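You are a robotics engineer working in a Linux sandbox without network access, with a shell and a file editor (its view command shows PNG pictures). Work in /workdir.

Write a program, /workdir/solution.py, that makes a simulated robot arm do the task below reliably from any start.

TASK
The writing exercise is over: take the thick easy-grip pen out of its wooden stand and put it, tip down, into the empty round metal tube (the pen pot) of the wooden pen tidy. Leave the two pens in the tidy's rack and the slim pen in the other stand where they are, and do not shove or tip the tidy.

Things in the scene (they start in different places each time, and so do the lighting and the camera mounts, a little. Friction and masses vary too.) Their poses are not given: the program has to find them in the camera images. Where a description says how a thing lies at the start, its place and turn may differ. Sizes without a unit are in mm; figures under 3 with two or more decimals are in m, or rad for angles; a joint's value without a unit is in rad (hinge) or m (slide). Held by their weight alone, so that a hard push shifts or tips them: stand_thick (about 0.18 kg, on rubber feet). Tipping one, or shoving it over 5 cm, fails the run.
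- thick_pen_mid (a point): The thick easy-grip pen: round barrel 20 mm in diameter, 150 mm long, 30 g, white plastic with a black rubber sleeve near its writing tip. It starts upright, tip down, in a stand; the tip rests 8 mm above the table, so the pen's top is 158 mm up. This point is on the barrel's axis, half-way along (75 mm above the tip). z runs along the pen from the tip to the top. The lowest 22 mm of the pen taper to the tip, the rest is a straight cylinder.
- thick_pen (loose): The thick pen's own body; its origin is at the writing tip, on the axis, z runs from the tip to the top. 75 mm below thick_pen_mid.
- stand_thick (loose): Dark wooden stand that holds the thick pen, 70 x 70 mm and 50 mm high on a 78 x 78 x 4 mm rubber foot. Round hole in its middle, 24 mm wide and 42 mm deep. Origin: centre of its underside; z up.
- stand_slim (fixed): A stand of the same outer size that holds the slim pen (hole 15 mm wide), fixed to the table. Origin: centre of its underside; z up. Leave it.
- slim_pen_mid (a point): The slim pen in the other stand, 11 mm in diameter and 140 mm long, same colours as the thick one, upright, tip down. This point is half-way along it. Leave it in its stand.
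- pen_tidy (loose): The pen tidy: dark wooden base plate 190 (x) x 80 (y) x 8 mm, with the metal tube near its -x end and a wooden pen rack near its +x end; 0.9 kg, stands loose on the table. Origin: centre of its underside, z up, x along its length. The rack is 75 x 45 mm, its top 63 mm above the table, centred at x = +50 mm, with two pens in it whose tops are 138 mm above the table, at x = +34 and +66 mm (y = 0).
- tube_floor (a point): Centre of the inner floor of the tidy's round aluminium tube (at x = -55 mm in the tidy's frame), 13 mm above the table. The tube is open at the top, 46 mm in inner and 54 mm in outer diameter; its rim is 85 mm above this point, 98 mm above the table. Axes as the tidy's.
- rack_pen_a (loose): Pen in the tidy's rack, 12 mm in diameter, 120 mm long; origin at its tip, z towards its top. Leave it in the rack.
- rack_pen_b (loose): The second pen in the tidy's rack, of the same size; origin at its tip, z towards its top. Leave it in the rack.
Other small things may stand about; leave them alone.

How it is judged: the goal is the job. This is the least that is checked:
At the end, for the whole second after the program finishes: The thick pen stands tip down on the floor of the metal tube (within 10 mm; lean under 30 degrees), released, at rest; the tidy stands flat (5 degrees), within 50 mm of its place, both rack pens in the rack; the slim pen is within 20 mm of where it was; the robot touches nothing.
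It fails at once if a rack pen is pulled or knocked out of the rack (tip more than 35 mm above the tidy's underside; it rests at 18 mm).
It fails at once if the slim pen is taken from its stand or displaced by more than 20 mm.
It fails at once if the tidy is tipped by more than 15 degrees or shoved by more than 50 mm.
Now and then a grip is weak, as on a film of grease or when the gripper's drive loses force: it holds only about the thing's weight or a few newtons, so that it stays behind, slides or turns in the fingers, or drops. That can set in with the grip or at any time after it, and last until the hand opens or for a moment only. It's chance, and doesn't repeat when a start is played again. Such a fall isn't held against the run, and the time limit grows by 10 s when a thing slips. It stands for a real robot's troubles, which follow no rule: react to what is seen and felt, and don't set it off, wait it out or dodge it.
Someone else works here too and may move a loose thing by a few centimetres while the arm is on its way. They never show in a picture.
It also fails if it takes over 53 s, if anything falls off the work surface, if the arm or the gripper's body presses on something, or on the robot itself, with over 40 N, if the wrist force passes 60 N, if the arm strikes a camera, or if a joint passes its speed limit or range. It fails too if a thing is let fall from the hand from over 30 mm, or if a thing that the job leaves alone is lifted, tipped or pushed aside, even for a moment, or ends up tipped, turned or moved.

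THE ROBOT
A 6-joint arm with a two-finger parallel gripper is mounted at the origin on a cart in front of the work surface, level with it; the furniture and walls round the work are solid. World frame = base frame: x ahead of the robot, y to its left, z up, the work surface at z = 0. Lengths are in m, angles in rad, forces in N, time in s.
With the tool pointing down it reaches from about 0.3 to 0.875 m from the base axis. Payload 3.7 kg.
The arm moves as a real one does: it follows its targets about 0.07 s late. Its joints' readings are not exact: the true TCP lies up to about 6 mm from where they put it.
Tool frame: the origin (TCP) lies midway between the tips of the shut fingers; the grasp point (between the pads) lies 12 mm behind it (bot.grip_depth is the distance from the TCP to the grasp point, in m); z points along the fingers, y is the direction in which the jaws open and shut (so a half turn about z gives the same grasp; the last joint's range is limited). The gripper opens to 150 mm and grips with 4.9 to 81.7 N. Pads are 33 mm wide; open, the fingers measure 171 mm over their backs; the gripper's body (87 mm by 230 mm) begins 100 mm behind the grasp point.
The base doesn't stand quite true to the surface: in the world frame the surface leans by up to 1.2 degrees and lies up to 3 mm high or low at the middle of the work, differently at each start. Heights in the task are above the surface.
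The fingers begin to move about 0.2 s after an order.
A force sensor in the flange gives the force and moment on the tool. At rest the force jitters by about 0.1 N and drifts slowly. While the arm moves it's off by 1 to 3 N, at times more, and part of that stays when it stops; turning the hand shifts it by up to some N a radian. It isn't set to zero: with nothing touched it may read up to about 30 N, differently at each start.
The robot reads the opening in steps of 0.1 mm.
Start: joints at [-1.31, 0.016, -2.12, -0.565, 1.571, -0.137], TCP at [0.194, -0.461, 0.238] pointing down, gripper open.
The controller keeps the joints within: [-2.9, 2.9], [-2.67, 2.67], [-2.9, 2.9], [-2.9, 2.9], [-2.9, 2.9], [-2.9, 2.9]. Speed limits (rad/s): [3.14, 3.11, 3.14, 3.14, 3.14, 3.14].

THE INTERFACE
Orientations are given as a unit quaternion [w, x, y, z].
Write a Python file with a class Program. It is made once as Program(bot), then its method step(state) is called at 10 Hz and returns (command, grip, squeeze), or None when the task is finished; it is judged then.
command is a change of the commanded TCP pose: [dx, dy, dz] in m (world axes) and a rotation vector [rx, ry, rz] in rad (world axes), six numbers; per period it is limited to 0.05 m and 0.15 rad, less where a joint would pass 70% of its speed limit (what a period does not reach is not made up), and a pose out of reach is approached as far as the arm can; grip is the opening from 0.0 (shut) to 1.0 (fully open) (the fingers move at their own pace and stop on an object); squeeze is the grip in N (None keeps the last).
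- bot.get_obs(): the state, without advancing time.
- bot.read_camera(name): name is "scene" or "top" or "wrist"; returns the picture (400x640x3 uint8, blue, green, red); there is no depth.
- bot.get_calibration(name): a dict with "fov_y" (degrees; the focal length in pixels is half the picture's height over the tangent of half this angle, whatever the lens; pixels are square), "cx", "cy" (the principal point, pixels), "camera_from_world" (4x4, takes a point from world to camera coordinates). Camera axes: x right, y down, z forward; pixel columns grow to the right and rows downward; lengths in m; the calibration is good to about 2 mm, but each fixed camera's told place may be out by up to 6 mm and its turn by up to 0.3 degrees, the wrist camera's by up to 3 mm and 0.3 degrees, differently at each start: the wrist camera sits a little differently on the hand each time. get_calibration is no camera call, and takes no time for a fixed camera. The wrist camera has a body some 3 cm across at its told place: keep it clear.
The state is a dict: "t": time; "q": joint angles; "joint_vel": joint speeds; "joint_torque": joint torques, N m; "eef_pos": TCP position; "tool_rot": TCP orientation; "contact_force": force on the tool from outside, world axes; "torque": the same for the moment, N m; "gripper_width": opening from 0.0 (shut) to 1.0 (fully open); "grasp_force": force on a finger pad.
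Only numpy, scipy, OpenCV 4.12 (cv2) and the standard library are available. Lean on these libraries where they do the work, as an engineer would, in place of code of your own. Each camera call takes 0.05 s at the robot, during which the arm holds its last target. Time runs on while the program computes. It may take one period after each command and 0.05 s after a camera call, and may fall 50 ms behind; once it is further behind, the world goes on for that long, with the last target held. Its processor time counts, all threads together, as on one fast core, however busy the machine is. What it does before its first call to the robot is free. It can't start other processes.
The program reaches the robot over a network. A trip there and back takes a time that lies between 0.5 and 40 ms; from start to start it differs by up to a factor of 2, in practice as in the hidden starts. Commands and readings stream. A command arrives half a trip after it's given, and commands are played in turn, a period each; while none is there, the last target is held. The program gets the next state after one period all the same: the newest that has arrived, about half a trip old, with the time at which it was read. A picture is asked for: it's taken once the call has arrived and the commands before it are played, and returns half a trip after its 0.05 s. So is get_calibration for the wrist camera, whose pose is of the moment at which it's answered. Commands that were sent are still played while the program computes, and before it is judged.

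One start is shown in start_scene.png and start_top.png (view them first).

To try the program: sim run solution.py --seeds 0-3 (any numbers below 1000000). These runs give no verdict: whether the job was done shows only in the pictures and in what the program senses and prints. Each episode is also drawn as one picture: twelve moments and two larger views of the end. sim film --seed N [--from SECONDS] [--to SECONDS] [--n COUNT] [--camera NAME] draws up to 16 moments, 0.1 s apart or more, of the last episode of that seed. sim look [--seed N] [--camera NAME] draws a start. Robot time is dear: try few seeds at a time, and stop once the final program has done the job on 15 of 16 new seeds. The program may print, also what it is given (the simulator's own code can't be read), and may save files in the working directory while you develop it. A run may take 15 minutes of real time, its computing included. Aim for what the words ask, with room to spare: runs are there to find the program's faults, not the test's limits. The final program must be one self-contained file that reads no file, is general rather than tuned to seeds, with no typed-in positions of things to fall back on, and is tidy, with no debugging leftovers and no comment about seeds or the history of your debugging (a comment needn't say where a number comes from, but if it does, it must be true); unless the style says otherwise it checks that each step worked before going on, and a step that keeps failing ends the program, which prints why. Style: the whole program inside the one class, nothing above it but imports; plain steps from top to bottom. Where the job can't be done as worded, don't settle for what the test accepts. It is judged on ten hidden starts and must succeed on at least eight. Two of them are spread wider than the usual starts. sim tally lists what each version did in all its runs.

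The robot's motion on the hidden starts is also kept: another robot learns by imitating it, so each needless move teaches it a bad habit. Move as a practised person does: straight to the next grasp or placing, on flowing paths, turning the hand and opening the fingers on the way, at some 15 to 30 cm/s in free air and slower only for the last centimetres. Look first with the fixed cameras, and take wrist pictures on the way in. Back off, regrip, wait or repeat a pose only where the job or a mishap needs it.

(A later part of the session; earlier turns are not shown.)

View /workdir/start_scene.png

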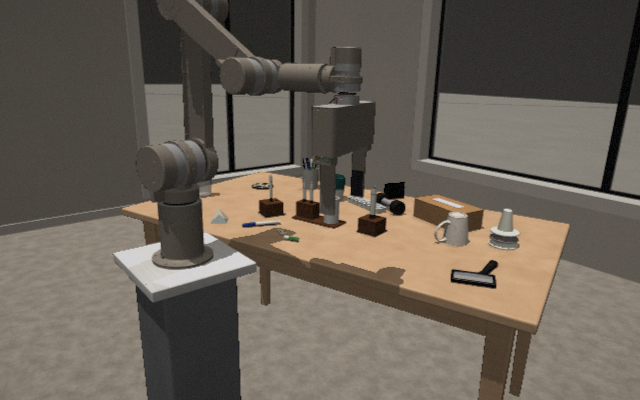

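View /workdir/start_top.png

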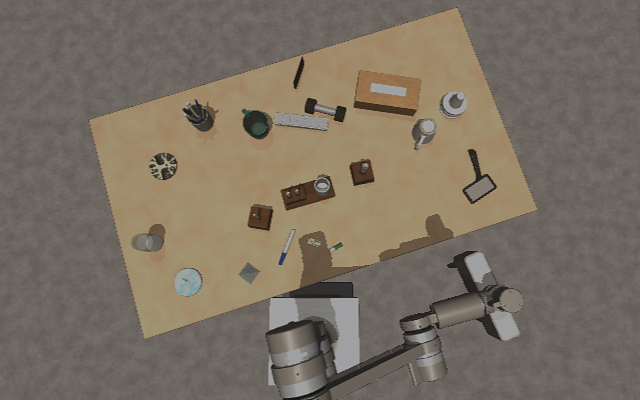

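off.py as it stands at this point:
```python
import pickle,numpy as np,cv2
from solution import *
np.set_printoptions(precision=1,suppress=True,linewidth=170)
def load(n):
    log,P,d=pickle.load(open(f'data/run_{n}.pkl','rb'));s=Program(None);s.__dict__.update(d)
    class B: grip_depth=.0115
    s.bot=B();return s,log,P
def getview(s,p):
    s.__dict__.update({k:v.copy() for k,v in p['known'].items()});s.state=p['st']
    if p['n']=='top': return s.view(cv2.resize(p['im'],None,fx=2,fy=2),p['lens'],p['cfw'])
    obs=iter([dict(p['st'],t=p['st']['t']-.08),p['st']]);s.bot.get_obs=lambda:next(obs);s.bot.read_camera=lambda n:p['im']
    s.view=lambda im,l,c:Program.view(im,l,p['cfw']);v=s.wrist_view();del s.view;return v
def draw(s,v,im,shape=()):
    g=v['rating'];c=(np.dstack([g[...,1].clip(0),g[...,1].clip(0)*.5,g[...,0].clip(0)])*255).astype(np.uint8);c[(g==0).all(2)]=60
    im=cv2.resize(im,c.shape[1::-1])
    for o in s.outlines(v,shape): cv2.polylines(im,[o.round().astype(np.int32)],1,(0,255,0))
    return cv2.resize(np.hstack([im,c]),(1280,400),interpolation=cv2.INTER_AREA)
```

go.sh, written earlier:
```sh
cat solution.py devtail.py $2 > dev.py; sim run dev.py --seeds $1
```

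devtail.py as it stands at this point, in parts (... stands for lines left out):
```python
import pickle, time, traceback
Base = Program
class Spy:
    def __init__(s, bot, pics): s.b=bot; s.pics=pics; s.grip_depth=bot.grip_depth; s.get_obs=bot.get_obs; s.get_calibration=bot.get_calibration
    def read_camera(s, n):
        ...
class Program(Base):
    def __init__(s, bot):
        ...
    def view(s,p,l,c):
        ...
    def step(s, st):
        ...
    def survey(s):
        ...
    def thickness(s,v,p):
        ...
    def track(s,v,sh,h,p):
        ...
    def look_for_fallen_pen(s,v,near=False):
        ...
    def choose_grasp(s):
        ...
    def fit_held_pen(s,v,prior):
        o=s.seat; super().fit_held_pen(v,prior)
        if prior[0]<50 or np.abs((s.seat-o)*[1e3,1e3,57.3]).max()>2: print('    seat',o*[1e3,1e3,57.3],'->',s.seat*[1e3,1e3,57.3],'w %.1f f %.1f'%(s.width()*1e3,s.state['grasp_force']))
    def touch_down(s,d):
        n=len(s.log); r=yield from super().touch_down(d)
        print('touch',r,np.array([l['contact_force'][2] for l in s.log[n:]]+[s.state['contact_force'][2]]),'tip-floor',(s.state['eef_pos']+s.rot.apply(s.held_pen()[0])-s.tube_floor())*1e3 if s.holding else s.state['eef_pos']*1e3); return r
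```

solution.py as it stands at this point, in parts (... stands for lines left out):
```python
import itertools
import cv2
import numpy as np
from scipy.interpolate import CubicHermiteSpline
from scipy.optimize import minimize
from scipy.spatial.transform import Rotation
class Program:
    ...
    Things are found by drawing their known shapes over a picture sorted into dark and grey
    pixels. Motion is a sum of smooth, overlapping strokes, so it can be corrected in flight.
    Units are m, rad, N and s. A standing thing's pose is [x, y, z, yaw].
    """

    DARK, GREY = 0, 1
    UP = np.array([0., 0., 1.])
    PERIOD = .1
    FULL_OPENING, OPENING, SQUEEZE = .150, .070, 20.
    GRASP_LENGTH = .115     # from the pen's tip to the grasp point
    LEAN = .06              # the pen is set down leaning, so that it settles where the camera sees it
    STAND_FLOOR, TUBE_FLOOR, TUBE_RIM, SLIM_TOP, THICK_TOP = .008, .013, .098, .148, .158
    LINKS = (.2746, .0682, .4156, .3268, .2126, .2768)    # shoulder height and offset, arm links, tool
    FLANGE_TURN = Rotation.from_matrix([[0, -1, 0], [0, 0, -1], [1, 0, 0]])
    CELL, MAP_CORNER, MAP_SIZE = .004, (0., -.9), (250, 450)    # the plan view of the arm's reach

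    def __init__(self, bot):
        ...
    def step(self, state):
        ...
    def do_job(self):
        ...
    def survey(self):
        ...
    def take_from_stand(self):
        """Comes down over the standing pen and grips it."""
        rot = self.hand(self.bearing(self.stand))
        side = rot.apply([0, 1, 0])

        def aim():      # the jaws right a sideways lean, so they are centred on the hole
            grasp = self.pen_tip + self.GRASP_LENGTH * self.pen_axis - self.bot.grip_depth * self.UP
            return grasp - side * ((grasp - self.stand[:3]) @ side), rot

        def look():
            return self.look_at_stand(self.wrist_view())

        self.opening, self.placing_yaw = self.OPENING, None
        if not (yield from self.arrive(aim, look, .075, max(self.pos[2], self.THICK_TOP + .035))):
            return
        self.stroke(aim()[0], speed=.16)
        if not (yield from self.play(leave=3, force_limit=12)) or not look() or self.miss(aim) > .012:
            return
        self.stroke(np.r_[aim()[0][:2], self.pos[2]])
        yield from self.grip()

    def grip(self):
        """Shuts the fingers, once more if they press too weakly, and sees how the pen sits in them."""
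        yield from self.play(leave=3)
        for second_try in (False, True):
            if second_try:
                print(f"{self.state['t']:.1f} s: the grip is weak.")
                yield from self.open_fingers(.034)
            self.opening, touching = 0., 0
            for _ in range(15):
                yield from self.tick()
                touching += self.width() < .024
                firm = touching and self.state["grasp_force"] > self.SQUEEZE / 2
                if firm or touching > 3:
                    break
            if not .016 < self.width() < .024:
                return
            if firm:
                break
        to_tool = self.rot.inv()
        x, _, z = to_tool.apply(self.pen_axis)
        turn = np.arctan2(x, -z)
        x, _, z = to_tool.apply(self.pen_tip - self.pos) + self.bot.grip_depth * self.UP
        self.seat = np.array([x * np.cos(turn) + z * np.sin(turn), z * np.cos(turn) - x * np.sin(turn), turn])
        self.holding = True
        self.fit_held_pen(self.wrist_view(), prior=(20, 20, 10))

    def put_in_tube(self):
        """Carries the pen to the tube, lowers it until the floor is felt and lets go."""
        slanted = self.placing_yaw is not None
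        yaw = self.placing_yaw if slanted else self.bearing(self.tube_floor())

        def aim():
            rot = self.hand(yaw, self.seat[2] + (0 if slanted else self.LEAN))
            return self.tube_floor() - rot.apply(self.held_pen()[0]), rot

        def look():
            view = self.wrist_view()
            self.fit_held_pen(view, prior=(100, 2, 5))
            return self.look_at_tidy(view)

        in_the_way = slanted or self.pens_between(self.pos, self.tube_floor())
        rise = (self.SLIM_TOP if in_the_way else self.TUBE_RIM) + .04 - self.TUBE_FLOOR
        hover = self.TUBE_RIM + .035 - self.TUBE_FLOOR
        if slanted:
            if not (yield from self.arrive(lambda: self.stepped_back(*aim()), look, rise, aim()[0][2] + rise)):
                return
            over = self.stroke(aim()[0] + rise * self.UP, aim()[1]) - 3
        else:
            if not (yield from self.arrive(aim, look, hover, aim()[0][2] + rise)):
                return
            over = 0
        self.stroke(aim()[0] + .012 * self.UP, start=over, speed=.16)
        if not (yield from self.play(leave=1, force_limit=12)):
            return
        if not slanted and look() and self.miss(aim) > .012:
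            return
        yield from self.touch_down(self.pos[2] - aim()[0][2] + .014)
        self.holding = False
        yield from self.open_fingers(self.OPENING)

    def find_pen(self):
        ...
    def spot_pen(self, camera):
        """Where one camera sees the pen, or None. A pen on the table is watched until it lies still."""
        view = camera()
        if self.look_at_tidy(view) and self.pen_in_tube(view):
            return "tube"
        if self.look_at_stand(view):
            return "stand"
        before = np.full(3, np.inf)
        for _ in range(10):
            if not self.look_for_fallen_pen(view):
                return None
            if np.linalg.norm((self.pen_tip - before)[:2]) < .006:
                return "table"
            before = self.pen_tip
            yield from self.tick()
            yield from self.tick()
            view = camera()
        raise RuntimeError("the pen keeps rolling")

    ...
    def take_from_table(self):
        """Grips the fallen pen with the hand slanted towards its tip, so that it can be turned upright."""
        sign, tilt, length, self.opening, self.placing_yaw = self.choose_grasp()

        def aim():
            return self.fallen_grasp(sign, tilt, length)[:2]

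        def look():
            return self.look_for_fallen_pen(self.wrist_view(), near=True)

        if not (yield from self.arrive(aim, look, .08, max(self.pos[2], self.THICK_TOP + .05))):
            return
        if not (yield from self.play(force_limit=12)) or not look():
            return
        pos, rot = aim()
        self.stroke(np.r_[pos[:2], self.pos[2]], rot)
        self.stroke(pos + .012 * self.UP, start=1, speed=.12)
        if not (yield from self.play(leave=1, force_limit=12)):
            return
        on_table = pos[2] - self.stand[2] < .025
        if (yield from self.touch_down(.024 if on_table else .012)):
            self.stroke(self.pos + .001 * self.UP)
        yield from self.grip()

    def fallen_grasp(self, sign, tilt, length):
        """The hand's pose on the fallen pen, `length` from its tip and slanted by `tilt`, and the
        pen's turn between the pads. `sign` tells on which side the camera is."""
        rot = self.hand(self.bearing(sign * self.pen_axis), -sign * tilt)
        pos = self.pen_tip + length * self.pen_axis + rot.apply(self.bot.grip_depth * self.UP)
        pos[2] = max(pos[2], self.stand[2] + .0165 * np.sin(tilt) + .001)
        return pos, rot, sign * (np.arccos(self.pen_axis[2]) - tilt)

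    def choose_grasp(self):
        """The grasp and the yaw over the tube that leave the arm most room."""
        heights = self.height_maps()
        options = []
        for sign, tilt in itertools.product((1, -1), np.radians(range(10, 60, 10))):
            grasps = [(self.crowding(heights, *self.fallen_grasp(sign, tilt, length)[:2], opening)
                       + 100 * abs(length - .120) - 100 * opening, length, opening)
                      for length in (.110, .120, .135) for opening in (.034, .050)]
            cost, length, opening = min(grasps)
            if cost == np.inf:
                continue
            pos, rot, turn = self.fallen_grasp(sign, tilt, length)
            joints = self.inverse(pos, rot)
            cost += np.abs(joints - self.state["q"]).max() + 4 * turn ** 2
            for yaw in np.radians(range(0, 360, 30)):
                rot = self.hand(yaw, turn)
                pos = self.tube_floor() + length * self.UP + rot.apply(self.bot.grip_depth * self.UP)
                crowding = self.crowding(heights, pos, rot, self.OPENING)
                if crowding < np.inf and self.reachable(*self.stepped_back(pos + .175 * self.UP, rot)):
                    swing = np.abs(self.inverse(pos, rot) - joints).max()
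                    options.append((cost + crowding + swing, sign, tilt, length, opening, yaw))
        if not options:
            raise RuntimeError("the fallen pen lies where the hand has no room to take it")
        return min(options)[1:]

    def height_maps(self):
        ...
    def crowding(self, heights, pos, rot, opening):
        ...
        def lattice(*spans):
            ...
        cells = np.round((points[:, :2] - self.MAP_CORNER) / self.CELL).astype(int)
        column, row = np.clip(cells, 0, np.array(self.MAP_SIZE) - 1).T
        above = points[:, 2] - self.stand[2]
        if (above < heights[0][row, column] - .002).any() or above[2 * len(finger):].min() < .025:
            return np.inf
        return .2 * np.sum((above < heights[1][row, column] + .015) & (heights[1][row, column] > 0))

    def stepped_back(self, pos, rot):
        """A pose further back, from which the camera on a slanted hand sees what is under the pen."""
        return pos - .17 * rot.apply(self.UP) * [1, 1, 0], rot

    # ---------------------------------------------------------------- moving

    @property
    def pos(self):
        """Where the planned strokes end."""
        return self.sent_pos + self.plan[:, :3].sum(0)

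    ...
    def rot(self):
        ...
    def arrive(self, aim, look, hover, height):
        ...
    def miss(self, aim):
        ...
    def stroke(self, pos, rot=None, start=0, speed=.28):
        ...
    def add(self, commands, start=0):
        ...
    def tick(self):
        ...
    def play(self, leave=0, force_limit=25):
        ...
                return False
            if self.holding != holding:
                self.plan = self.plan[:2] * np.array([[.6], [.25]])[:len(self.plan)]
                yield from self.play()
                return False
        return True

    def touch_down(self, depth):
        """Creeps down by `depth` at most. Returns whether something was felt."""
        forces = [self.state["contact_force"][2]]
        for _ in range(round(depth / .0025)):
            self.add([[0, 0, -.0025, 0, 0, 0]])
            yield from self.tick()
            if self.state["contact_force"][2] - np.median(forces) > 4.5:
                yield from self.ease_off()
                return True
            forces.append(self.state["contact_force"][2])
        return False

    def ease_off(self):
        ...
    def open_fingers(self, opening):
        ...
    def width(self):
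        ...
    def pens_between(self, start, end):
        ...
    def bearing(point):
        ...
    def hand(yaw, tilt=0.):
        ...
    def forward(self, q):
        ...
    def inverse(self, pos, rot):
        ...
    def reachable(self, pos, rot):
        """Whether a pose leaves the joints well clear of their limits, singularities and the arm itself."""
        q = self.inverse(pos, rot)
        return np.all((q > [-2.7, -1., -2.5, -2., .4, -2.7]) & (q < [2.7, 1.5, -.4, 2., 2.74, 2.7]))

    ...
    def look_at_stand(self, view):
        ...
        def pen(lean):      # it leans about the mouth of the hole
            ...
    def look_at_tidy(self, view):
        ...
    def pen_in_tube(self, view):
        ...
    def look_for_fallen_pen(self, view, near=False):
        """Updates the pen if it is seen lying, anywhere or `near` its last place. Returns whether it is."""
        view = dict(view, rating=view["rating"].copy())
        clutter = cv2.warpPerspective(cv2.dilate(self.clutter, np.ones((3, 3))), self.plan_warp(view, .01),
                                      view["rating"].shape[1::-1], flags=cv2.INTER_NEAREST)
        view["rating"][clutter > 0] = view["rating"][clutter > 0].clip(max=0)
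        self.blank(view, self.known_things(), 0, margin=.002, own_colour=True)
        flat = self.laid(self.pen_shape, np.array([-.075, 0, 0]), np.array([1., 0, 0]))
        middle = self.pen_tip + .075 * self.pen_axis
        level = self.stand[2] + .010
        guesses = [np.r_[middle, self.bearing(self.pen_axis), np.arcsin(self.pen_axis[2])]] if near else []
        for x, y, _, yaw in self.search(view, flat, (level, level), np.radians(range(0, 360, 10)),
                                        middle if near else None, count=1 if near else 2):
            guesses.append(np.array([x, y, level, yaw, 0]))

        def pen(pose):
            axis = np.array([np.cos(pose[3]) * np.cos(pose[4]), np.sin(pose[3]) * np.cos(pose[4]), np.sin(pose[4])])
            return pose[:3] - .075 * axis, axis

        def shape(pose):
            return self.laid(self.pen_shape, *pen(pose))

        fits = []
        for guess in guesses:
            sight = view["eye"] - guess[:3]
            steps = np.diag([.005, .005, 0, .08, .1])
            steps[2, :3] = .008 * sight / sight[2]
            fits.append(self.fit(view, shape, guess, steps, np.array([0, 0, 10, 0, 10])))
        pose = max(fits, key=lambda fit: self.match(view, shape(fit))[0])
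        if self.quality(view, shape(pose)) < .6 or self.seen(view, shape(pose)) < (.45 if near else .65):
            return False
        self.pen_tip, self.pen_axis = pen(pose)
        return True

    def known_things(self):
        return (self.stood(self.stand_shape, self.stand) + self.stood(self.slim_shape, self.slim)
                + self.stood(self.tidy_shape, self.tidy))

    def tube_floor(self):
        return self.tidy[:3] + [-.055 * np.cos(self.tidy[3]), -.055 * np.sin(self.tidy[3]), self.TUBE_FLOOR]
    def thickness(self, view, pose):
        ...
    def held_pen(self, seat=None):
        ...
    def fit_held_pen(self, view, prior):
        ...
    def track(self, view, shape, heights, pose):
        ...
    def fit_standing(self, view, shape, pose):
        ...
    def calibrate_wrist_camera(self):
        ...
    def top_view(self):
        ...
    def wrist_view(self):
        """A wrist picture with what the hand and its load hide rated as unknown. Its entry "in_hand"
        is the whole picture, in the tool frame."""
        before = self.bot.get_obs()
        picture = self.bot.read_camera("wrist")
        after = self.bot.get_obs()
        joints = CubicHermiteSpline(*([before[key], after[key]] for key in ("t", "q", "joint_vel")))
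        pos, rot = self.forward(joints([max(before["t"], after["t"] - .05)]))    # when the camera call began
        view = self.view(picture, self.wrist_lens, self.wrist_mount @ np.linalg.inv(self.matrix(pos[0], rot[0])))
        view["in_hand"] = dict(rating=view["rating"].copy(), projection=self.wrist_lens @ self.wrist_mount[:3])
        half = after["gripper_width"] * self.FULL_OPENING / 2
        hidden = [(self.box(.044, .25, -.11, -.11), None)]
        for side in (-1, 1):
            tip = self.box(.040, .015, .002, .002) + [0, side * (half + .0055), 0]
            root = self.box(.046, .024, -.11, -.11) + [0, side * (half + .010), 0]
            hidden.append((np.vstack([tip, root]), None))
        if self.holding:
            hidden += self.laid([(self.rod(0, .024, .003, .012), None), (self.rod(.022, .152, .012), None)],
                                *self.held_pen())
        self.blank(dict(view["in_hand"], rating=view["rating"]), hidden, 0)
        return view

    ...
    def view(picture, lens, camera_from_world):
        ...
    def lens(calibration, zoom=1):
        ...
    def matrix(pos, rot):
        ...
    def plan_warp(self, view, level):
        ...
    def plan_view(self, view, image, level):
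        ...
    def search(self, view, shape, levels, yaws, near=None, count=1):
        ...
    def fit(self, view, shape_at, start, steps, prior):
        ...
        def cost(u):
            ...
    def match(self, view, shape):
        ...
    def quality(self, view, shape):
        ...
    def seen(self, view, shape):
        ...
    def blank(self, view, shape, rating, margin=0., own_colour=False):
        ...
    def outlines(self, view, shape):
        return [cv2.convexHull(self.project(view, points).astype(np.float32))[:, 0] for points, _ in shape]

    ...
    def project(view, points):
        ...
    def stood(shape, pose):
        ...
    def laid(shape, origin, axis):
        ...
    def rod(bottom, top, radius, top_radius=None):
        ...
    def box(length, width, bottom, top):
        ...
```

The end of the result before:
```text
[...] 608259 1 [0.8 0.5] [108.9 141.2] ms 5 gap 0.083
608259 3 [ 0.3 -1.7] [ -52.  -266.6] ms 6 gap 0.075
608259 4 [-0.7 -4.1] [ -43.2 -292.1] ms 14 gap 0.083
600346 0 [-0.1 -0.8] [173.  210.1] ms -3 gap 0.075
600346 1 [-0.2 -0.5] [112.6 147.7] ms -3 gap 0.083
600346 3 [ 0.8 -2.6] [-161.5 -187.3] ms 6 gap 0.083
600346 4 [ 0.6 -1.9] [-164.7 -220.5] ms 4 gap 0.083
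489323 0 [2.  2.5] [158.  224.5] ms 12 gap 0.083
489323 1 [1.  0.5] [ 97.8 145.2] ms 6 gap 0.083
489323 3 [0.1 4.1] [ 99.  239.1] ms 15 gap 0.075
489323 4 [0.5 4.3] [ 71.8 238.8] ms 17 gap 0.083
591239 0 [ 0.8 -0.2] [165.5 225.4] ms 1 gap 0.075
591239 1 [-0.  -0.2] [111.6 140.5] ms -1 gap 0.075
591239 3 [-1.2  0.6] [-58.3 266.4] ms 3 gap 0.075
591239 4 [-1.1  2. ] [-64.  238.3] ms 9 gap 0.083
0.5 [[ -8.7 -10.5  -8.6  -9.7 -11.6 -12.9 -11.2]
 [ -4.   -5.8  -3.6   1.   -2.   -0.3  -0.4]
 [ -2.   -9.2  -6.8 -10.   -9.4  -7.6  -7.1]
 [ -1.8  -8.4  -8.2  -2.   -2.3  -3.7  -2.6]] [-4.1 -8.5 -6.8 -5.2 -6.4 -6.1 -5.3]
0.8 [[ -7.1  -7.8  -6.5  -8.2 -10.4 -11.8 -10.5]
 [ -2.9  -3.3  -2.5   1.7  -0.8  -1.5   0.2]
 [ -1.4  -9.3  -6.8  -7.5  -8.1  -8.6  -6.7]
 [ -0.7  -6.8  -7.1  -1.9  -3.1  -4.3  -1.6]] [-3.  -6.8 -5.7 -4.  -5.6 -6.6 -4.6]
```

```bash
cd /workdir; python3 - <<'E'
s=open('solution.py').read()
s=s.replace('''joints([max(before["t"], after["t"] - .05)]))    # when the camera call began''','''joints([after["t"] - self.PICTURE_AGE]))''')
s=s.replace('''    PERIOD = .1
''','''    PERIOD = .1
    PICTURE_AGE = .057      # how much older a wrist picture is than the state read after it
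''')
s=s.replace('''        return [cv2.convexHull(self.project(view, points).astype(np.float32))[:, 0] for points, _ in shape]
''','''        """The parts' outlines in the picture, drawn in a little because filling includes the edge pixels."""
        outlines = []
        for points, _ in shape:
            hull = cv2.convexHull(self.project(view, points).astype(np.float32))[:, 0]
            spokes = hull - hull.sum(0) / len(hull)
            outlines.append(hull - .6 * spokes / (np.hypot(*spokes.T)[:, None] + 1e-3))
        return outlines
''')
s=s.replace('''        if not slanted and look() and self.miss(aim) > .012:
            return
''','''        if not slanted and look():
            if self.miss(aim) > .012:
                return
            self.stroke(np.r_[aim()[0][:2], self.pos[2]])
''')
open('solution.py','w').write(s)
E
cat > drop.py <<'E'
Dev = Program
class Program(Dev):
    n=0
    def step(s, st):
        r=super().step(st)
        if s.n==0 and s.holding:
            s.n=1; rng=np.random.default_rng(); s.at=rng.integers(7,int(7+np.linalg.norm((s.tube_floor()-s.stand[:3])[:2])/.028)); print('drop tick',s.at)
        elif s.n: s.n+=1
        if r is not None and s.n and s.at<=s.n<s.at+2: r=(r[0],.2,r[2])
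        return r
E
sh go.sh 12-14 drop.py
```

```text
seed 12: ran (21.01 s, 0.88 s of it while the program computed)
  peaks (forces smoothed over 0.04 s; joint_speed as a share of its limit): {'wrist_N': 51.92, 'joint_speed': 0.31}
  printed:
    thickness -149; thickness 160; survey [510.1 -63.4  -1. ] [ 417.  -231.    -1.8] [479.8 342.2  14. ] mount [  73.5    6.3 -206.7]
    2.0 stand [-2.4 -8.2 -0.9] z -1.9 q 0.97 seen 0.95
    2.6 stand [0.2 0.3 1.4] z -0.5 q 0.96 seen 1.00
    3.2 stand [1.  1.3 1.2] z 0.8 q 0.97 seen 0.97
        seat [  0.  113.8  -0.7] -> [  0.4 113.6  -0.7] w 19.5 f 20.0
    drop tick 17
        seat [  0.4 113.6  -0.7] -> [ -0.2 153.2  -0.8] w 26.1 f 0.0
    5.9 tidy  [ 1.2 -8.2 -4.2] z -3.3 q 0.94 seen 1.00
    6.2 s: the pen has slipped out.
    7.0 tidy  [ 0.5 -0.8 -4.1] z -7.3 q 0.92 seen 1.00
    7.0 stand [ 1.3 -4.2  2.3] z 3.0 q 0.96 seen 0.45
    7.0 fallen True [393.  347.3  10.9] [124.    0.8] q 0.93 seen 0.85
    7.4 fallen True [393.  347.5  10.9] [123.9   0.9] q 0.93 seen 0.87
    7.4 s: the pen is seen on the table.
    grasp [  1.  30. 120.  50. 120.]
    10.3 fallen True [391.5 348.8   4.6] [124.5  -1.9] q 0.95 seen 0.98
    10.9 fallen True [391.2 348.9   4.7] [124.5  -2.6] q 0.92 seen 0.98
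    touch True [-1.6 -1.7 -2.2 -1.5 -1.7 -1.5 -1.6 -1.7 -1.3 -1.2 30.4 39. ] tip-floor [394.9 344.1   2.3]
    13.2 s: the hand has met something.
        seat [  8.2 119.5  62.6] -> [  7.7 117.7  63.2] w 19.5 f 20.0
    16.0 tidy  [-0.3 -1.2 -4.9] z -12.3 q 0.95 seen 0.94
    17.2 tidy  not seen 0.00
        seat [  8.  117.9  62.7] -> [  7.6 115.4  63.7] w 19.5 f 20.0
    17.6 tidy  not seen 0.00
        seat [  7.6 115.4  63.7] -> [  7.3 112.   65.5] w 19.5 f 20.0
    17.9 tidy  not seen 0.00
    18.3 tidy  not seen 0.00
    18.5 tidy  not seen 0.00
        seat [  7.3 112.   65.5] -> [  6.8 105.8  68.7] w 19.5 f 20.0
    18.9 tidy  not seen 0.00
    Stopped at 18.9 s: the pen does not go into the tube.
    log 416230 cpu [0.89, 0.11, 0.13, 0.18, 0.24, 0.57, 0.44, 0.45, 0.44, 0.23, 0.1]
seed 13: ran (8.99 s, 0.67 s of it while the program computed)
  peaks (forces smoothed over 0.04 s; joint_speed as a share of its limit): {'wrist_N': 3.18, 'joint_speed': 0.26}
  printed:
    thickness -176; thickness 199; survey [600.1 -78.6  -2.8] [ 436.2 -347.6   -2.8] [636.  310.8  14.2] mount [  73.5    4.3 -206.7]
    2.0 stand [-7.3 -8.  -1.7] z -4.5 q 0.95 seen 0.96
    2.6 stand [0.1 1.1 0.1] z -4.3 q 0.96 seen 1.01
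    3.2 stand [0.9 1.6 0.1] z -4.3 q 0.96 seen 0.97
        seat [ -0.  114.9   0.3] -> [  1.  112.6   0.4] w 19.5 f 20.0
    drop tick 8
    5.5 s: the pen has slipped out.
    6.2 tidy  [-2.9 -6.6 -5.7] z -4.5 q 0.92 seen 0.76
    6.2 stand [-0.4 -6.7 -2.7] z -7.0 q 0.50 seen 0.89
    6.2 fallen True [585.3 162.2   9.5] [95.3  2.6] q 0.95 seen 0.88
    6.7 fallen True [585.4 163.   11.4] [95.2  3.2] q 0.94 seen 0.94
    6.7 s: the pen is seen on the table.
    Stopped at 6.7 s: the fallen pen lies where the hand has no room to take it.
    log 436347 cpu [0.88, 0.14, 0.16, 0.17, 0.86, 0.74]
seed 14: ran (13.95 s, 0.74 s of it while the program computed)
  peaks (forces smoothed over 0.04 s; joint_speed as a share of its limit): {'wrist_N': 3.34, 'joint_speed': 0.23}
  printed:
    thickness -116; thickness 208; survey [ 620.4 -308.8   -0.9] [475.6 -66.2  -3.3] [639.4 269.6  15.9] mount [  73.5    5.6 -206.7]
    1.8 stand [-4.6 -8.9 -0.5] z -1.4 q 0.98 seen 0.96
    2.4 stand [2.  0.6 0.9] z -0.6 q 0.95 seen 1.01
    2.9 stand [0.3 0.4 0.9] z 0.3 q 0.97 seen 0.97
        seat [  0.  114.1  -0.4] -> [ -0.9 114.7  -1.1] w 19.5 f 20.0
    drop tick 24
    6.1 tidy  [  5.3 -10.6  -8.1] z -5.2 q 0.92 seen 0.91
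        seat [ -0.6 114.1  -1.2] -> [ -0.1 148.   -0.4] w 26.1 f 0.0
    6.5 tidy  [ 0.1 -0.1 -2.9] z -8.1 q 0.93 seen 0.95
    6.9 s: the pen has slipped out.
    7.6 tidy  [ 0.4 -0.6  2. ] z -6.1 q 0.93 seen 0.86
    7.6 stand not seen 0.00
    7.6 fallen False [ 617.7 -316.   128.3] [110.7  89.5] q 0.00 seen 0.00
    11.3 tidy  [-3.5 12.7 -1.7] z -7.8 q 0.86 seen 0.91
    11.3 stand [ 4.9  6.2 -5.2] z -4.9 q 0.63 seen 0.97
    11.3 fallen True [367.6 158.    6.3] [116.5   4.4] q 0.88 seen 1.00
    11.7 fallen True [367.5 157.6   8.9] [116.1   3.4] q 0.86 seen 1.01
    11.7 s: the pen is seen on the table.
    Stopped at 11.7 s: the fallen pen lies where the hand has no room to take it.
    log 475066 cpu [0.99, 0.11, 0.14, 0.14, 0.22, 0.24, 0.64, 0.66, 0.51]
seed 12 drawn, picture: /workdir/pics/film_26_12.png
seed 13 drawn, picture: /workdir/pics/film_26_13.png
seed 14 drawn, picture: /workdir/pics/film_26_14.png
3 run
```

```bash
cd /workdir; python3 -c "
from off import *
I=[]
for n,ids in(('416230',(11,13,14)),('436347',(-6,)),('475066',(-6,))):
  s,log,P=load(n)
  for i in ids:
    v=getview(s,P[i]);I.append(draw(s,v,P[i]['im'],s.known_things()+s.laid(s.pen_shape,s.pen_tip,s.pen_axis)))
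cv2.imwrite('m.png',np.vstack(I))
s,log,P=load('416230')
for l in log:
  if 11<l['t']<14.5: print('%.2f'%l['t'],l['eef_pos']*1e3,l['contact_force'],round(l['gripper_width']*150,1),l['cmd'][0][:3]*1e3)
"
```

View /workdir/m.png

View /workdir/pics/film_26_12.png

```text
11.22 [395.1 344.1  92.8] [ 6.4  8.8 -1.8] 50.1 [-0.1  0.  -1.6]
11.32 [395.  344.2  92.8] [ 6.2  8.8 -1.7] 50.1 [-0.1  0.  -5.7]
11.43 [395.3 344.6  91.8] [ 6.6  9.1 -0.6] 50.1 [-0.   0.  -9.8]
11.53 [395.3 344.8  85.6] [ 7.1  9.7 -0.2] 50.1 [  0.    0.  -11.3]
11.62 [394.8 344.3  74.7] [ 7.1  9.3 -1.3] 50.1 [  0.    0.  -11.3]
11.72 [394.5 343.9  62.7] [ 5.7 10.3 -0.6] 50.1 [  0.    0.  -11.3]
11.82 [394.3 343.8  51. ] [ 6.2  8.9 -2.4] 50.1 [ 0.   0.  -9.8]
11.93 [394.3 343.7  39.8] [ 7.  10.  -1.4] 50.1 [ 0.   0.  -5.7]
12.03 [394.  343.4  30.1] [ 7.1  8.6 -1.6] 50.1 [ 0.   0.  -4.1]
12.12 [394.  343.4  24.6] [ 7.2  9.4 -1.7] 50.1 [ 0.   0.  -2.5]
12.22 [394.5 343.9  21.6] [ 6.3  8.9 -2.2] 50.1 [ 0.   0.  -2.5]
12.32 [394.7 344.1  19.5] [ 7.1  9.2 -1.5] 50.1 [ 0.   0.  -2.5]
12.43 [394.7 344.2  17.2] [ 6.4  9.4 -1.7] 50.1 [ 0.   0.  -2.5]
12.53 [394.7 344.1  14.6] [ 6.9  9.8 -1.5] 50.1 [ 0.   0.  -2.5]
12.62 [394.6 344.   11.9] [ 6.5 10.3 -1.6] 50.1 [ 0.   0.  -2.5]
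12.72 [394.5 344.    9.3] [ 6.2 10.  -1.7] 50.1 [ 0.   0.  -2.5]
12.82 [394.5 344.    6.7] [ 6.2  9.8 -1.3] 50.1 [ 0.   0.  -2.5]
12.93 [394.5 344.    4.2] [ 6.5  9.7 -1.2] 50.1 [ 0.   0.  -2.5]
13.03 [394.9 344.1   2.4] [-13.5   3.   30.4] 49.9 [ 0.4 -0.1  3.1]
13.12 [394.9 344.1   2.3] [-17.1   0.7  39. ] 49.9 [0.  0.  0.1]
13.22 [394.6 344.1   3. ] [6.2 7.9 2.3] 49.9 [-0.3 -0.   0.4]
13.32 [394.6 344.    2.9] [5.4 8.8 3.5] 50.1 [0. 0. 0.]
13.43 [394.5 344.    3. ] [7.6 9.5 1.7] 50.1 [0. 0. 0.]
13.53 [394.4 344.    3. ] [7.6 9.4 1.4] 50.1 [0. 0. 0.]
13.62 [394.4 344.2   3. ] [ 8.  10.6  0.4] 42.9 [0. 0. 0.]
13.72 [394.4 344.1   3. ] [ 7.5 10.2  0.1] 26.5 [0. 0. 0.]
13.82 [394.3 344.1   3. ] [ 7.3 10.3 -0. ] 19.5 [0.  0.  3.6]
14.01 [394.1 343.7   3.2] [ 6.9  9.5 -2. ] 19.5 [ 0.   0.  13.2]
14.11 [393.5 343.    7.2] [ 7.7  9.7 -2.7] 19.5 [ 0.   0.  22.7]
14.21 [392.9 342.3  20.6] [ 8.7  9.5 -4.1] 19.5 [ 0.   0.  26.4]
14.31 [393.  342.4  43.9] [ 5.2  8.7 -3. ] 19.5 [ 0.   0.  26.4]
14.41 [393.7 343.2  71.7] [ 6.4  8.6 -2.3] 19.5 [ 0.   0.  26.4]
```

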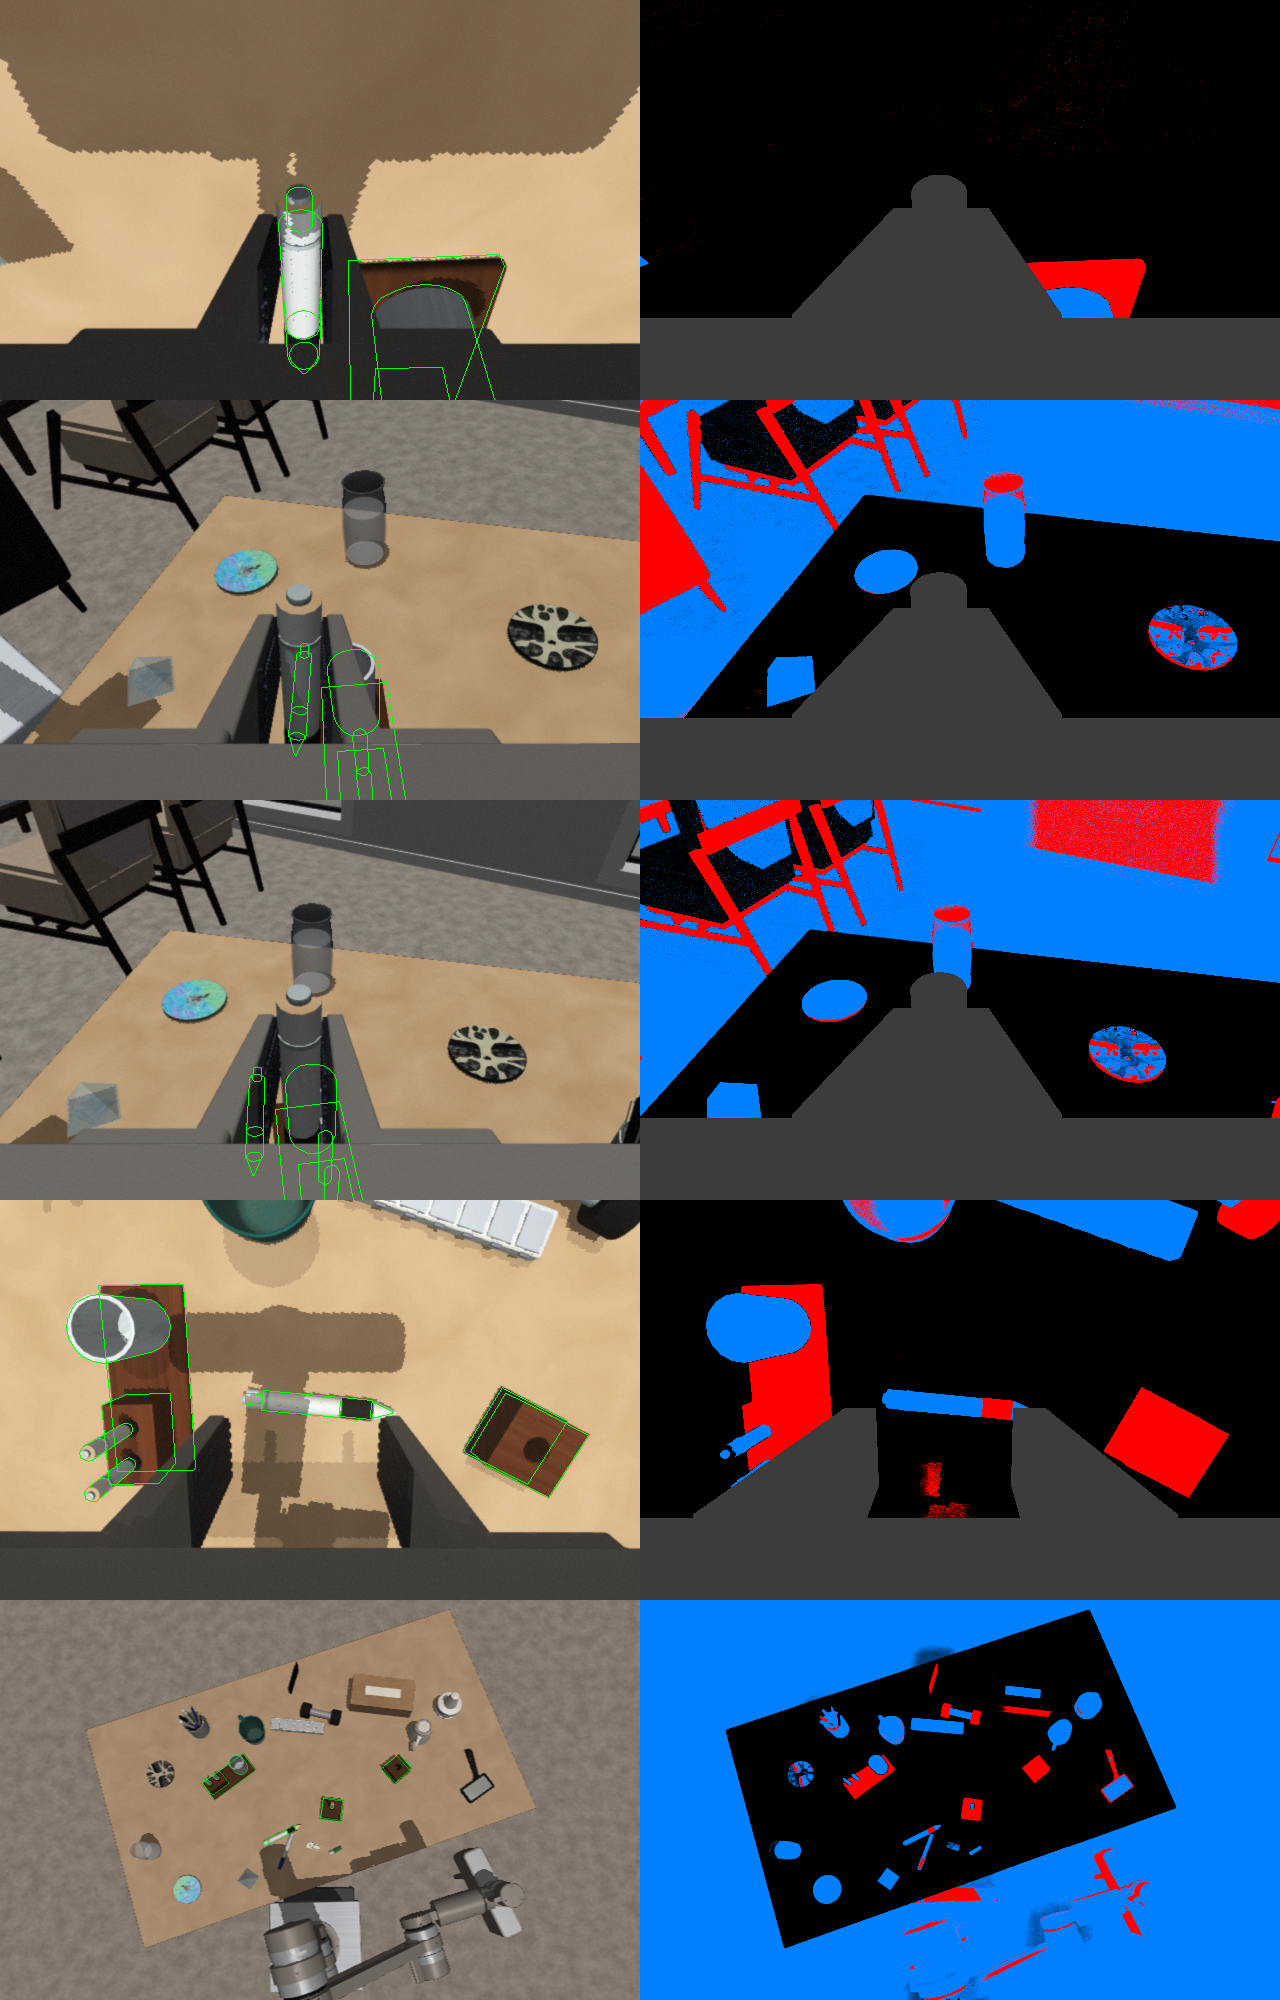

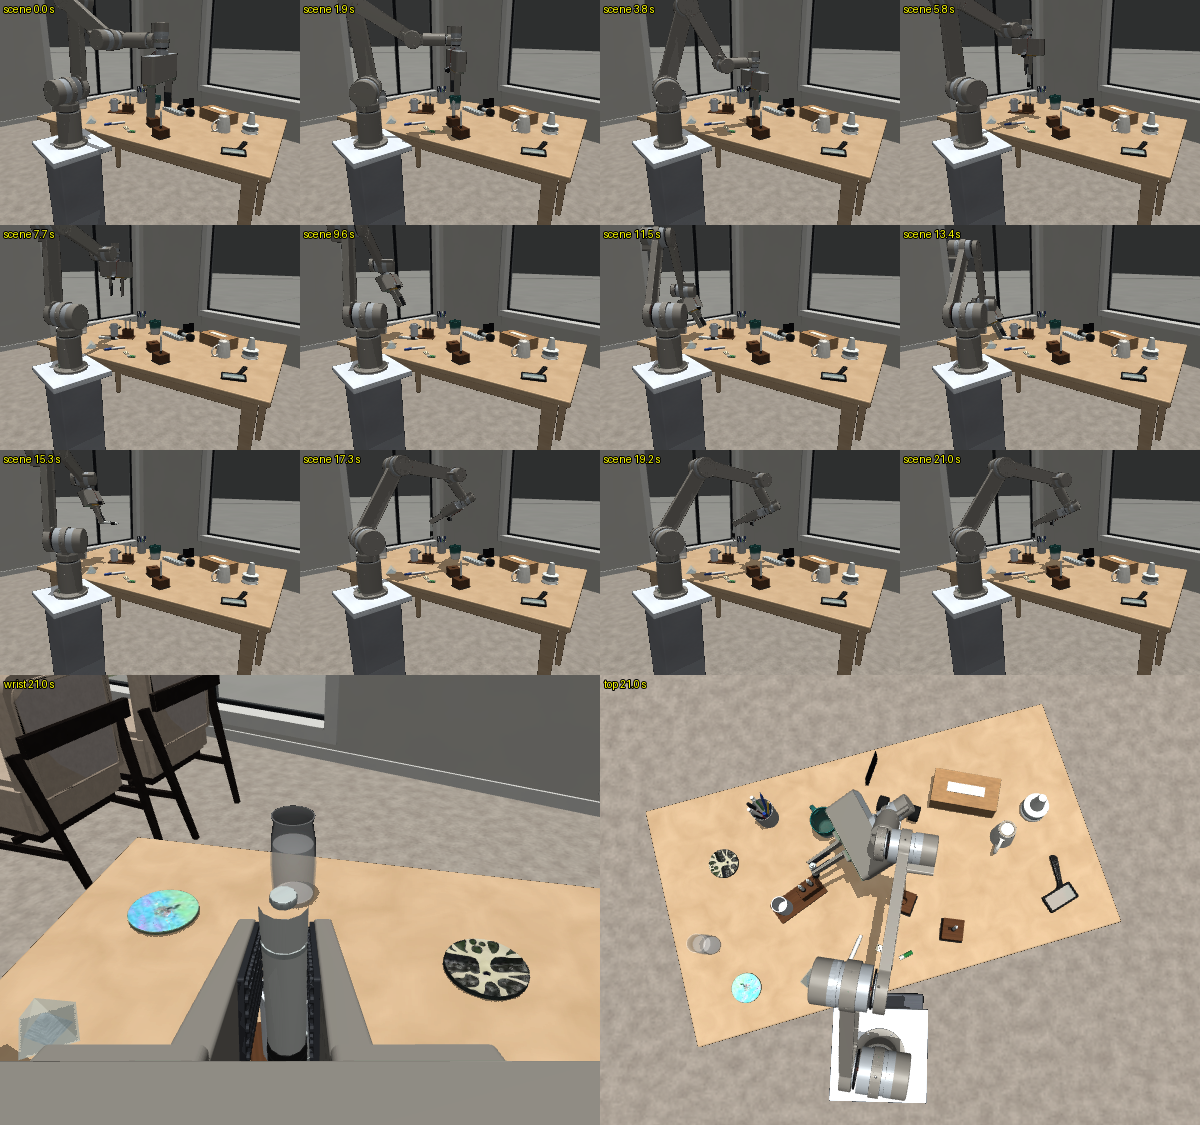

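```bash
cd /workdir; python3 - <<'E'
s=open('solution.py').read()
def rep(a,b):
    global s
    assert s.count(a)==1,a
    s=s.replace(a,b)
def between(a,b,new):
    global s
    i=s.index(a);j=s.index(b,i);s=s[:i]+new+s[j:]
between('''        in_the_way = slanted or''','''        if not slanted and look():''','''        def upright():      # a slanted hand hides the tidy, so it looks first and slants afterwards
            return aim()[0], self.hand(yaw)

        in_the_way = slanted or self.pens_between(self.pos, self.tube_floor())
        height = aim()[0][2] + (self.SLIM_TOP if in_the_way else self.TUBE_RIM) + .04 - self.TUBE_FLOOR
        hover = (self.SLIM_TOP + .02 if slanted else self.TUBE_RIM + .035) - self.TUBE_FLOOR
        if not (yield from self.arrive(upright if slanted else aim, look, hover, height)):
            return
        start = self.stroke(self.pos, aim()[1], start=len(self.plan) - 3) - 2 if slanted else 0
        self.stroke(aim()[0] + .012 * self.UP, start=start, speed=.16)
        if not (yield from self.play(leave=len(self.plan) - start)):
            return
        if not (yield from self.play(leave=1, force_limit=12)):
            return
''')
rep("self.touch_down(self.pos[2] - aim()[0][2] + .014)","self.touch_down(self.pos[2] - aim()[0][2] + .014, speed=.025)")
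rep("self.fit_held_pen(view, prior=(100, 2, 5))","self.fit_held_pen(view, prior=(100, 10, 40) if slanted else (100, 2, 5))")
rep("self.fit_held_pen(self.wrist_view(), prior=(20, 20, 10))","self.fit_held_pen(self.wrist_view(), prior=(20, 20, 40))")
between('''        self.stroke(pos + .012 * self.UP, start=1''','''        yield from self.grip()

    def fallen''','''        self.stroke(pos + .010 * self.UP, start=1, speed=.12)
        if not (yield from self.play(force_limit=12)):
            return
        flat = self.pen_axis[2] == 0
        if (yield from self.touch_down(.016 if flat else .010, speed=.01)):
            self.stroke(self.pos + .001 * self.UP)
''')
rep('''        pos[2] = max(pos[2], self.stand[2] + .0165 * np.sin(tilt) + .001)
''','''        table = min(self.pen_tip[2], self.pen_tip[2] + .133 * self.pen_axis[2]) - .010
        pos[2] = max(pos[2], table + .0165 * np.sin(tilt))     # the pads' lower corners stop on the table
''')
between('''    def stepped_back''','''    # ---------------------------------------------------------------- moving''','')
rep('''            for yaw in np.radians(range(0, 360, 30)):''','''            for yaw in np.radians(range(0, 360, 12)):''')
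rep('''                if crowding < np.inf and self.reachable(*self.stepped_back(pos + .175 * self.UP, rot)):''',
'''                above = pos + .175 * self.UP
                if crowding < np.inf and self.reachable(above, rot) and self.reachable(above, self.hand(yaw)):''')
rep("[-2.7, -1., -2.5, -2., .4, -2.7]) & (q < [2.7, 1.5, -.4, 2., 2.74, 2.7])","[-2.7, -1., -2.6, -2., .15, -2.7]) & (q < [2.7, 1.5, -.3, 2., 2.99, 2.7])")
rep("(q < [2.7, 1.5, -.3, 2., 2.99, 2.7])","(q < [2.7, 1.5, -.3, 2., 2.8, 2.7])")
rep('''    def touch_down(self, depth):''','''    def touch_down(self, depth, speed):''')
rep('''        for _ in range(round(depth / .0025)):
            self.add([[0, 0, -.0025, 0, 0, 0]])''','''        for _ in range(round(depth / speed / self.PERIOD)):
            self.add([[0, 0, -speed * self.PERIOD, 0, 0, 0]])''')
rep('''        yield from self.tick()

    def open_fingers''','''        yield from self.tick()
        yield from self.tick()

    def open_fingers''')
rep('''        view["in_hand"] = dict(rating=view["rating"].copy(), projection=self.wrist_lens @ self.wrist_mount[:3])
''','''        in_hand = dict(rating=view["rating"], projection=self.wrist_lens @ self.wrist_mount[:3])
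        self.blank(in_hand, [(self.box(.044, .25, -.11, -.11), None)], 0)      # the gripper's body
        view["in_hand"] = dict(in_hand, rating=view["rating"].copy())
''')
rep('''hidden = [(self.box(.044, .25, -.11, -.11), None)]''','hidden = []')
rep('''self.blank(dict(view["in_hand"], rating=view["rating"]), hidden, 0)''','self.blank(in_hand, hidden, 0)')
rep('''is the whole picture, in the tool frame.''','''shows the fingers and the load too, in the tool frame.''')
between('''        flat = self.laid(self.pen_shape, np.array([-.075''','''    def known_things''','''
        def pen(pose):      # the pose is the pen's middle, its bearing and its slope
            axis = np.array([np.cos(pose[3]) * np.cos(pose[4]), np.sin(pose[3]) * np.cos(pose[4]), np.sin(pose[4])])
            return pose[:3] - .075 * axis, axis

        def shape(pose):
            return self.laid(self.pen_shape, *pen(pose))

        def fit(guess):
            sight = view["eye"] - guess[:3]
            steps = np.diag([.005, .005, 0, .08, .1])
            steps[2, :3] = .008 * sight / sight[2]
            return self.fit(view, shape, guess, steps, np.array([0, 0, 10, 0, 10]))

        middle, level = self.pen_tip + .075 * self.pen_axis, self.stand[2] + .010
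        fits = [fit(np.r_[middle, self.bearing(self.pen_axis), np.arcsin(self.pen_axis[2])])] if near else []
        if not near or self.quality(view, shape(fits[0])) < .8:
            guesses = self.search(view, shape(np.zeros(5)), (level, level), np.radians(range(0, 360, 10)),
                                  near=middle if near else None, count=2)
            fits += [fit(np.array([x, y, level, yaw, 0])) for x, y, _, yaw in guesses]
        pose = max(fits, key=lambda pose: self.match(view, shape(pose))[0])
        if self.quality(view, shape(pose)) < .6 or self.seen(view, shape(pose)) < (.45 if near else .65):
            return False
        if abs(pose[4]) < .07:
            pose[4] = 0
        self.pen_tip, self.pen_axis = pen(pose)
        return True

''')
rep('''        for _ in range(10):
            if not self.look_for_fallen_pen(view):''','''        for again in range(10):
            if not self.look_for_fallen_pen(view, near=again > 0):''')
open('solution.py','w').write(s)
d=open('devtail.py').read().replace('touch_down(s,d)','touch_down(s,d,speed)').replace('touch_down(d)','touch_down(d,speed)');open('devtail.py','w').write(d)
E
cat > t5.py <<'E'
from off import *
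import time
for n in ('436347','475066'):
    s,log,P=load(n);v=getview(s,P[-6]);t=time.process_time()
    try: print(np.array(s.choose_grasp())*[1,57.3,1e3,1e3,57.3],time.process_time()-t)
    except RuntimeError as e: print(e)
    H=s.height_maps();cv2.imwrite(f'h{n}.png',cv2.resize((H[0].T[::-1,::-1]*1400).astype(np.uint8),None,fx=2,fy=2))
    for sign in(1,-1):
      for tilt in range(10,60,10):
        pos,rot,turn=s.fallen_grasp(sign,np.radians(tilt),.12);print(sign,tilt,s.inverse(pos,rot),s.crowding(H,pos,rot,.04),[round(s.crowding(H,s.tube_floor()+.12*s.UP+s.hand(y,turn).apply([0,0,.0115]),s.hand(y,turn),.07),0) if s.reachable(s.tube_floor()+.12*s.UP,s.hand(y,turn)) else '-' for y in np.radians(range(0,360,24))].__repr__().replace('np.float64',''))
# how often is a random flat pen graspable
rng=np.random.default_rng(0)
for n in ('436347','475066','416230','608259'):
    s,log,P=load(n);getview(s,P[3]);H=s.height_maps();r=''
    while len(r)<25:
        a=rng.uniform(0,6.28);u=rng.uniform();m=s.stand[:3]*u+(1-u)*s.tube_floor()+rng.normal(0,.08,3);m[2]=s.stand[2]+.01
        s.pen_axis=np.array([np.cos(a),np.sin(a),0]);s.pen_tip=m-.075*s.pen_axis
        c=((s.pen_tip+np.outer(np.linspace(0,.15,20),s.pen_axis))[:,:2]-s.MAP_CORNER)/.004;c=c.astype(int)
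        if H[0][c[:,1],c[:,0]].max()>0: continue
        try: r+=str(round(np.degrees(s.choose_grasp()[1])/10))
        except RuntimeError: r+='x'
    print(n,r)
E
python3 t5.py
```

View /workdir/h475066.png

```text
[  1.  20. 120.  50. 288.] 0.40392462100000004
1 10 [ 0.2  0.7 -2.  -1.2  1.4 -1.4] 0.0 ['-', '-', '-', '-', '-', '-', '-', '-', '-', '-', '-', '-', inf, (4.0), '-']
1 20 [ 0.3  0.8 -2.  -1.1  1.2 -1.3] 0.4 ['-', '-', '-', '-', inf, inf, '-', '-', '-', '-', '-', '-', (1.0), (3.0), '-']
1 30 [ 0.4  0.8 -1.9 -1.   1.1 -1.3] inf ['-', '-', '-', (3.0), inf, inf, (9.0), '-', '-', '-', '-', (1.0), (1.0), (2.0), '-']
1 40 [ 0.4  0.8 -1.9 -0.8  0.9 -1.1] inf ['-', '-', '-', (1.0), (2.0), (4.0), (1.0), '-', '-', '-', '-', (0.0), (0.0), (1.0), (0.0)]
1 50 [ 0.5  0.8 -1.8 -0.6  0.8 -1. ] inf [(0.0), '-', (0.0), (0.0), (0.0), (0.0), (0.0), '-', '-', '-', (0.0), (0.0), (0.0), (0.0), (0.0)]
-1 10 [ 0.2  0.7 -2.  -1.2  1.4  1.7] 0.0 ['-', '-', '-', '-', '-', inf, '-', '-', '-', '-', '-', '-', inf, '-', '-']
-1 20 [ 0.3  0.8 -2.  -1.1  1.2  1.8] 0.4 ['-', '-', '-', '-', inf, inf, (5.0), '-', '-', '-', '-', inf, inf, inf, '-']
-1 30 [ 0.4  0.8 -1.9 -1.   1.1  1.9] inf ['-', '-', '-', '-', inf, (1.0), (3.0), '-', '-', '-', '-', inf, inf, inf, '-']
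-1 40 [ 0.4  0.8 -1.9 -0.8  0.9  2. ] inf ['-', '-', '-', (0.0), (0.0), (0.0), (0.0), '-', '-', '-', '-', (1.0), (3.0), (2.0), (1.0)]
-1 50 [ 0.5  0.8 -1.8 -0.6  0.8  2.1] inf [(0.0), (0.0), (0.0), (0.0), (0.0), (0.0), (0.0), (0.0), '-', '-', (0.0), (0.0), (0.0), (0.0), (0.0)]
the fallen pen lies where the hand has no room to take it
1 10 [ 0.3  0.8 -2.7 -1.9  1.4 -1.7] inf ['-', '-', '-', '-', '-', '-', '-', '-', '-', '-', '-', '-', inf, inf, '-']
1 20 [ 0.5  0.8 -2.7 -1.9  1.2 -1.6] inf ['-', '-', '-', '-', inf, inf, '-', '-', '-', '-', '-', (5.0), inf, (3.0), '-']
1 30 [ 0.6  0.8 -2.7 -1.9  1.1 -1.5] inf ['-', '-', '-', (1.0), inf, inf, inf, '-', '-', '-', '-', (3.0), (2.0), (2.0), '-']
1 40 [ 0.7  0.8 -2.6 -1.7  0.9 -1.3] inf ['-', '-', '-', (0.0), inf, inf, inf, '-', '-', '-', '-', (0.0), (0.0), (0.0), (0.0)]
1 50 [ 0.7  0.8 -2.5 -1.5  0.7 -1.2] inf [(0.0), '-', (0.0), (0.0), (1.0), (2.0), (2.0), '-', '-', '-', (0.0), (0.0), (0.0), (0.0), (0.0)]
-1 10 [ 0.3  0.8 -2.7 -1.9  1.4  1.5] inf ['-', '-', '-', '-', inf, inf, '-', '-', '-', '-', '-', '-', inf, '-', '-']
-1 20 [ 0.5  0.8 -2.7 -1.9  1.2  1.6] inf ['-', '-', '-', '-', inf, inf, inf, '-', '-', '-', '-', (1.0), inf, inf, '-']
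-1 30 [ 0.6  0.8 -2.7 -1.9  1.1  1.7] inf ['-', '-', '-', '-', (3.0), (2.0), (2.0), '-', '-', '-', '-', (2.0), inf, inf, '-']
-1 40 [ 0.7  0.8 -2.6 -1.7  0.9  1.8] inf ['-', '-', '-', (0.0), (0.0), (0.0), (0.0), '-', '-', '-', (0.0), (0.0), inf, inf, inf]
-1 50 [ 0.7  0.8 -2.5 -1.5  0.7  2. ] inf [(2.0), (2.0), (1.0), (0.0), (0.0), (0.0), (0.0), (0.0), '-', '-', (0.0), (0.0), (2.0), (2.0), (2.0)]
436347 3xx4xxxxxxxxxxx453x244xx3
475066 x5xx25245xx22x22x32x23x4x
416230 x2xx2x1x34455xx4xxxx53x22
608259 44121x121xxx54x353x552211
```

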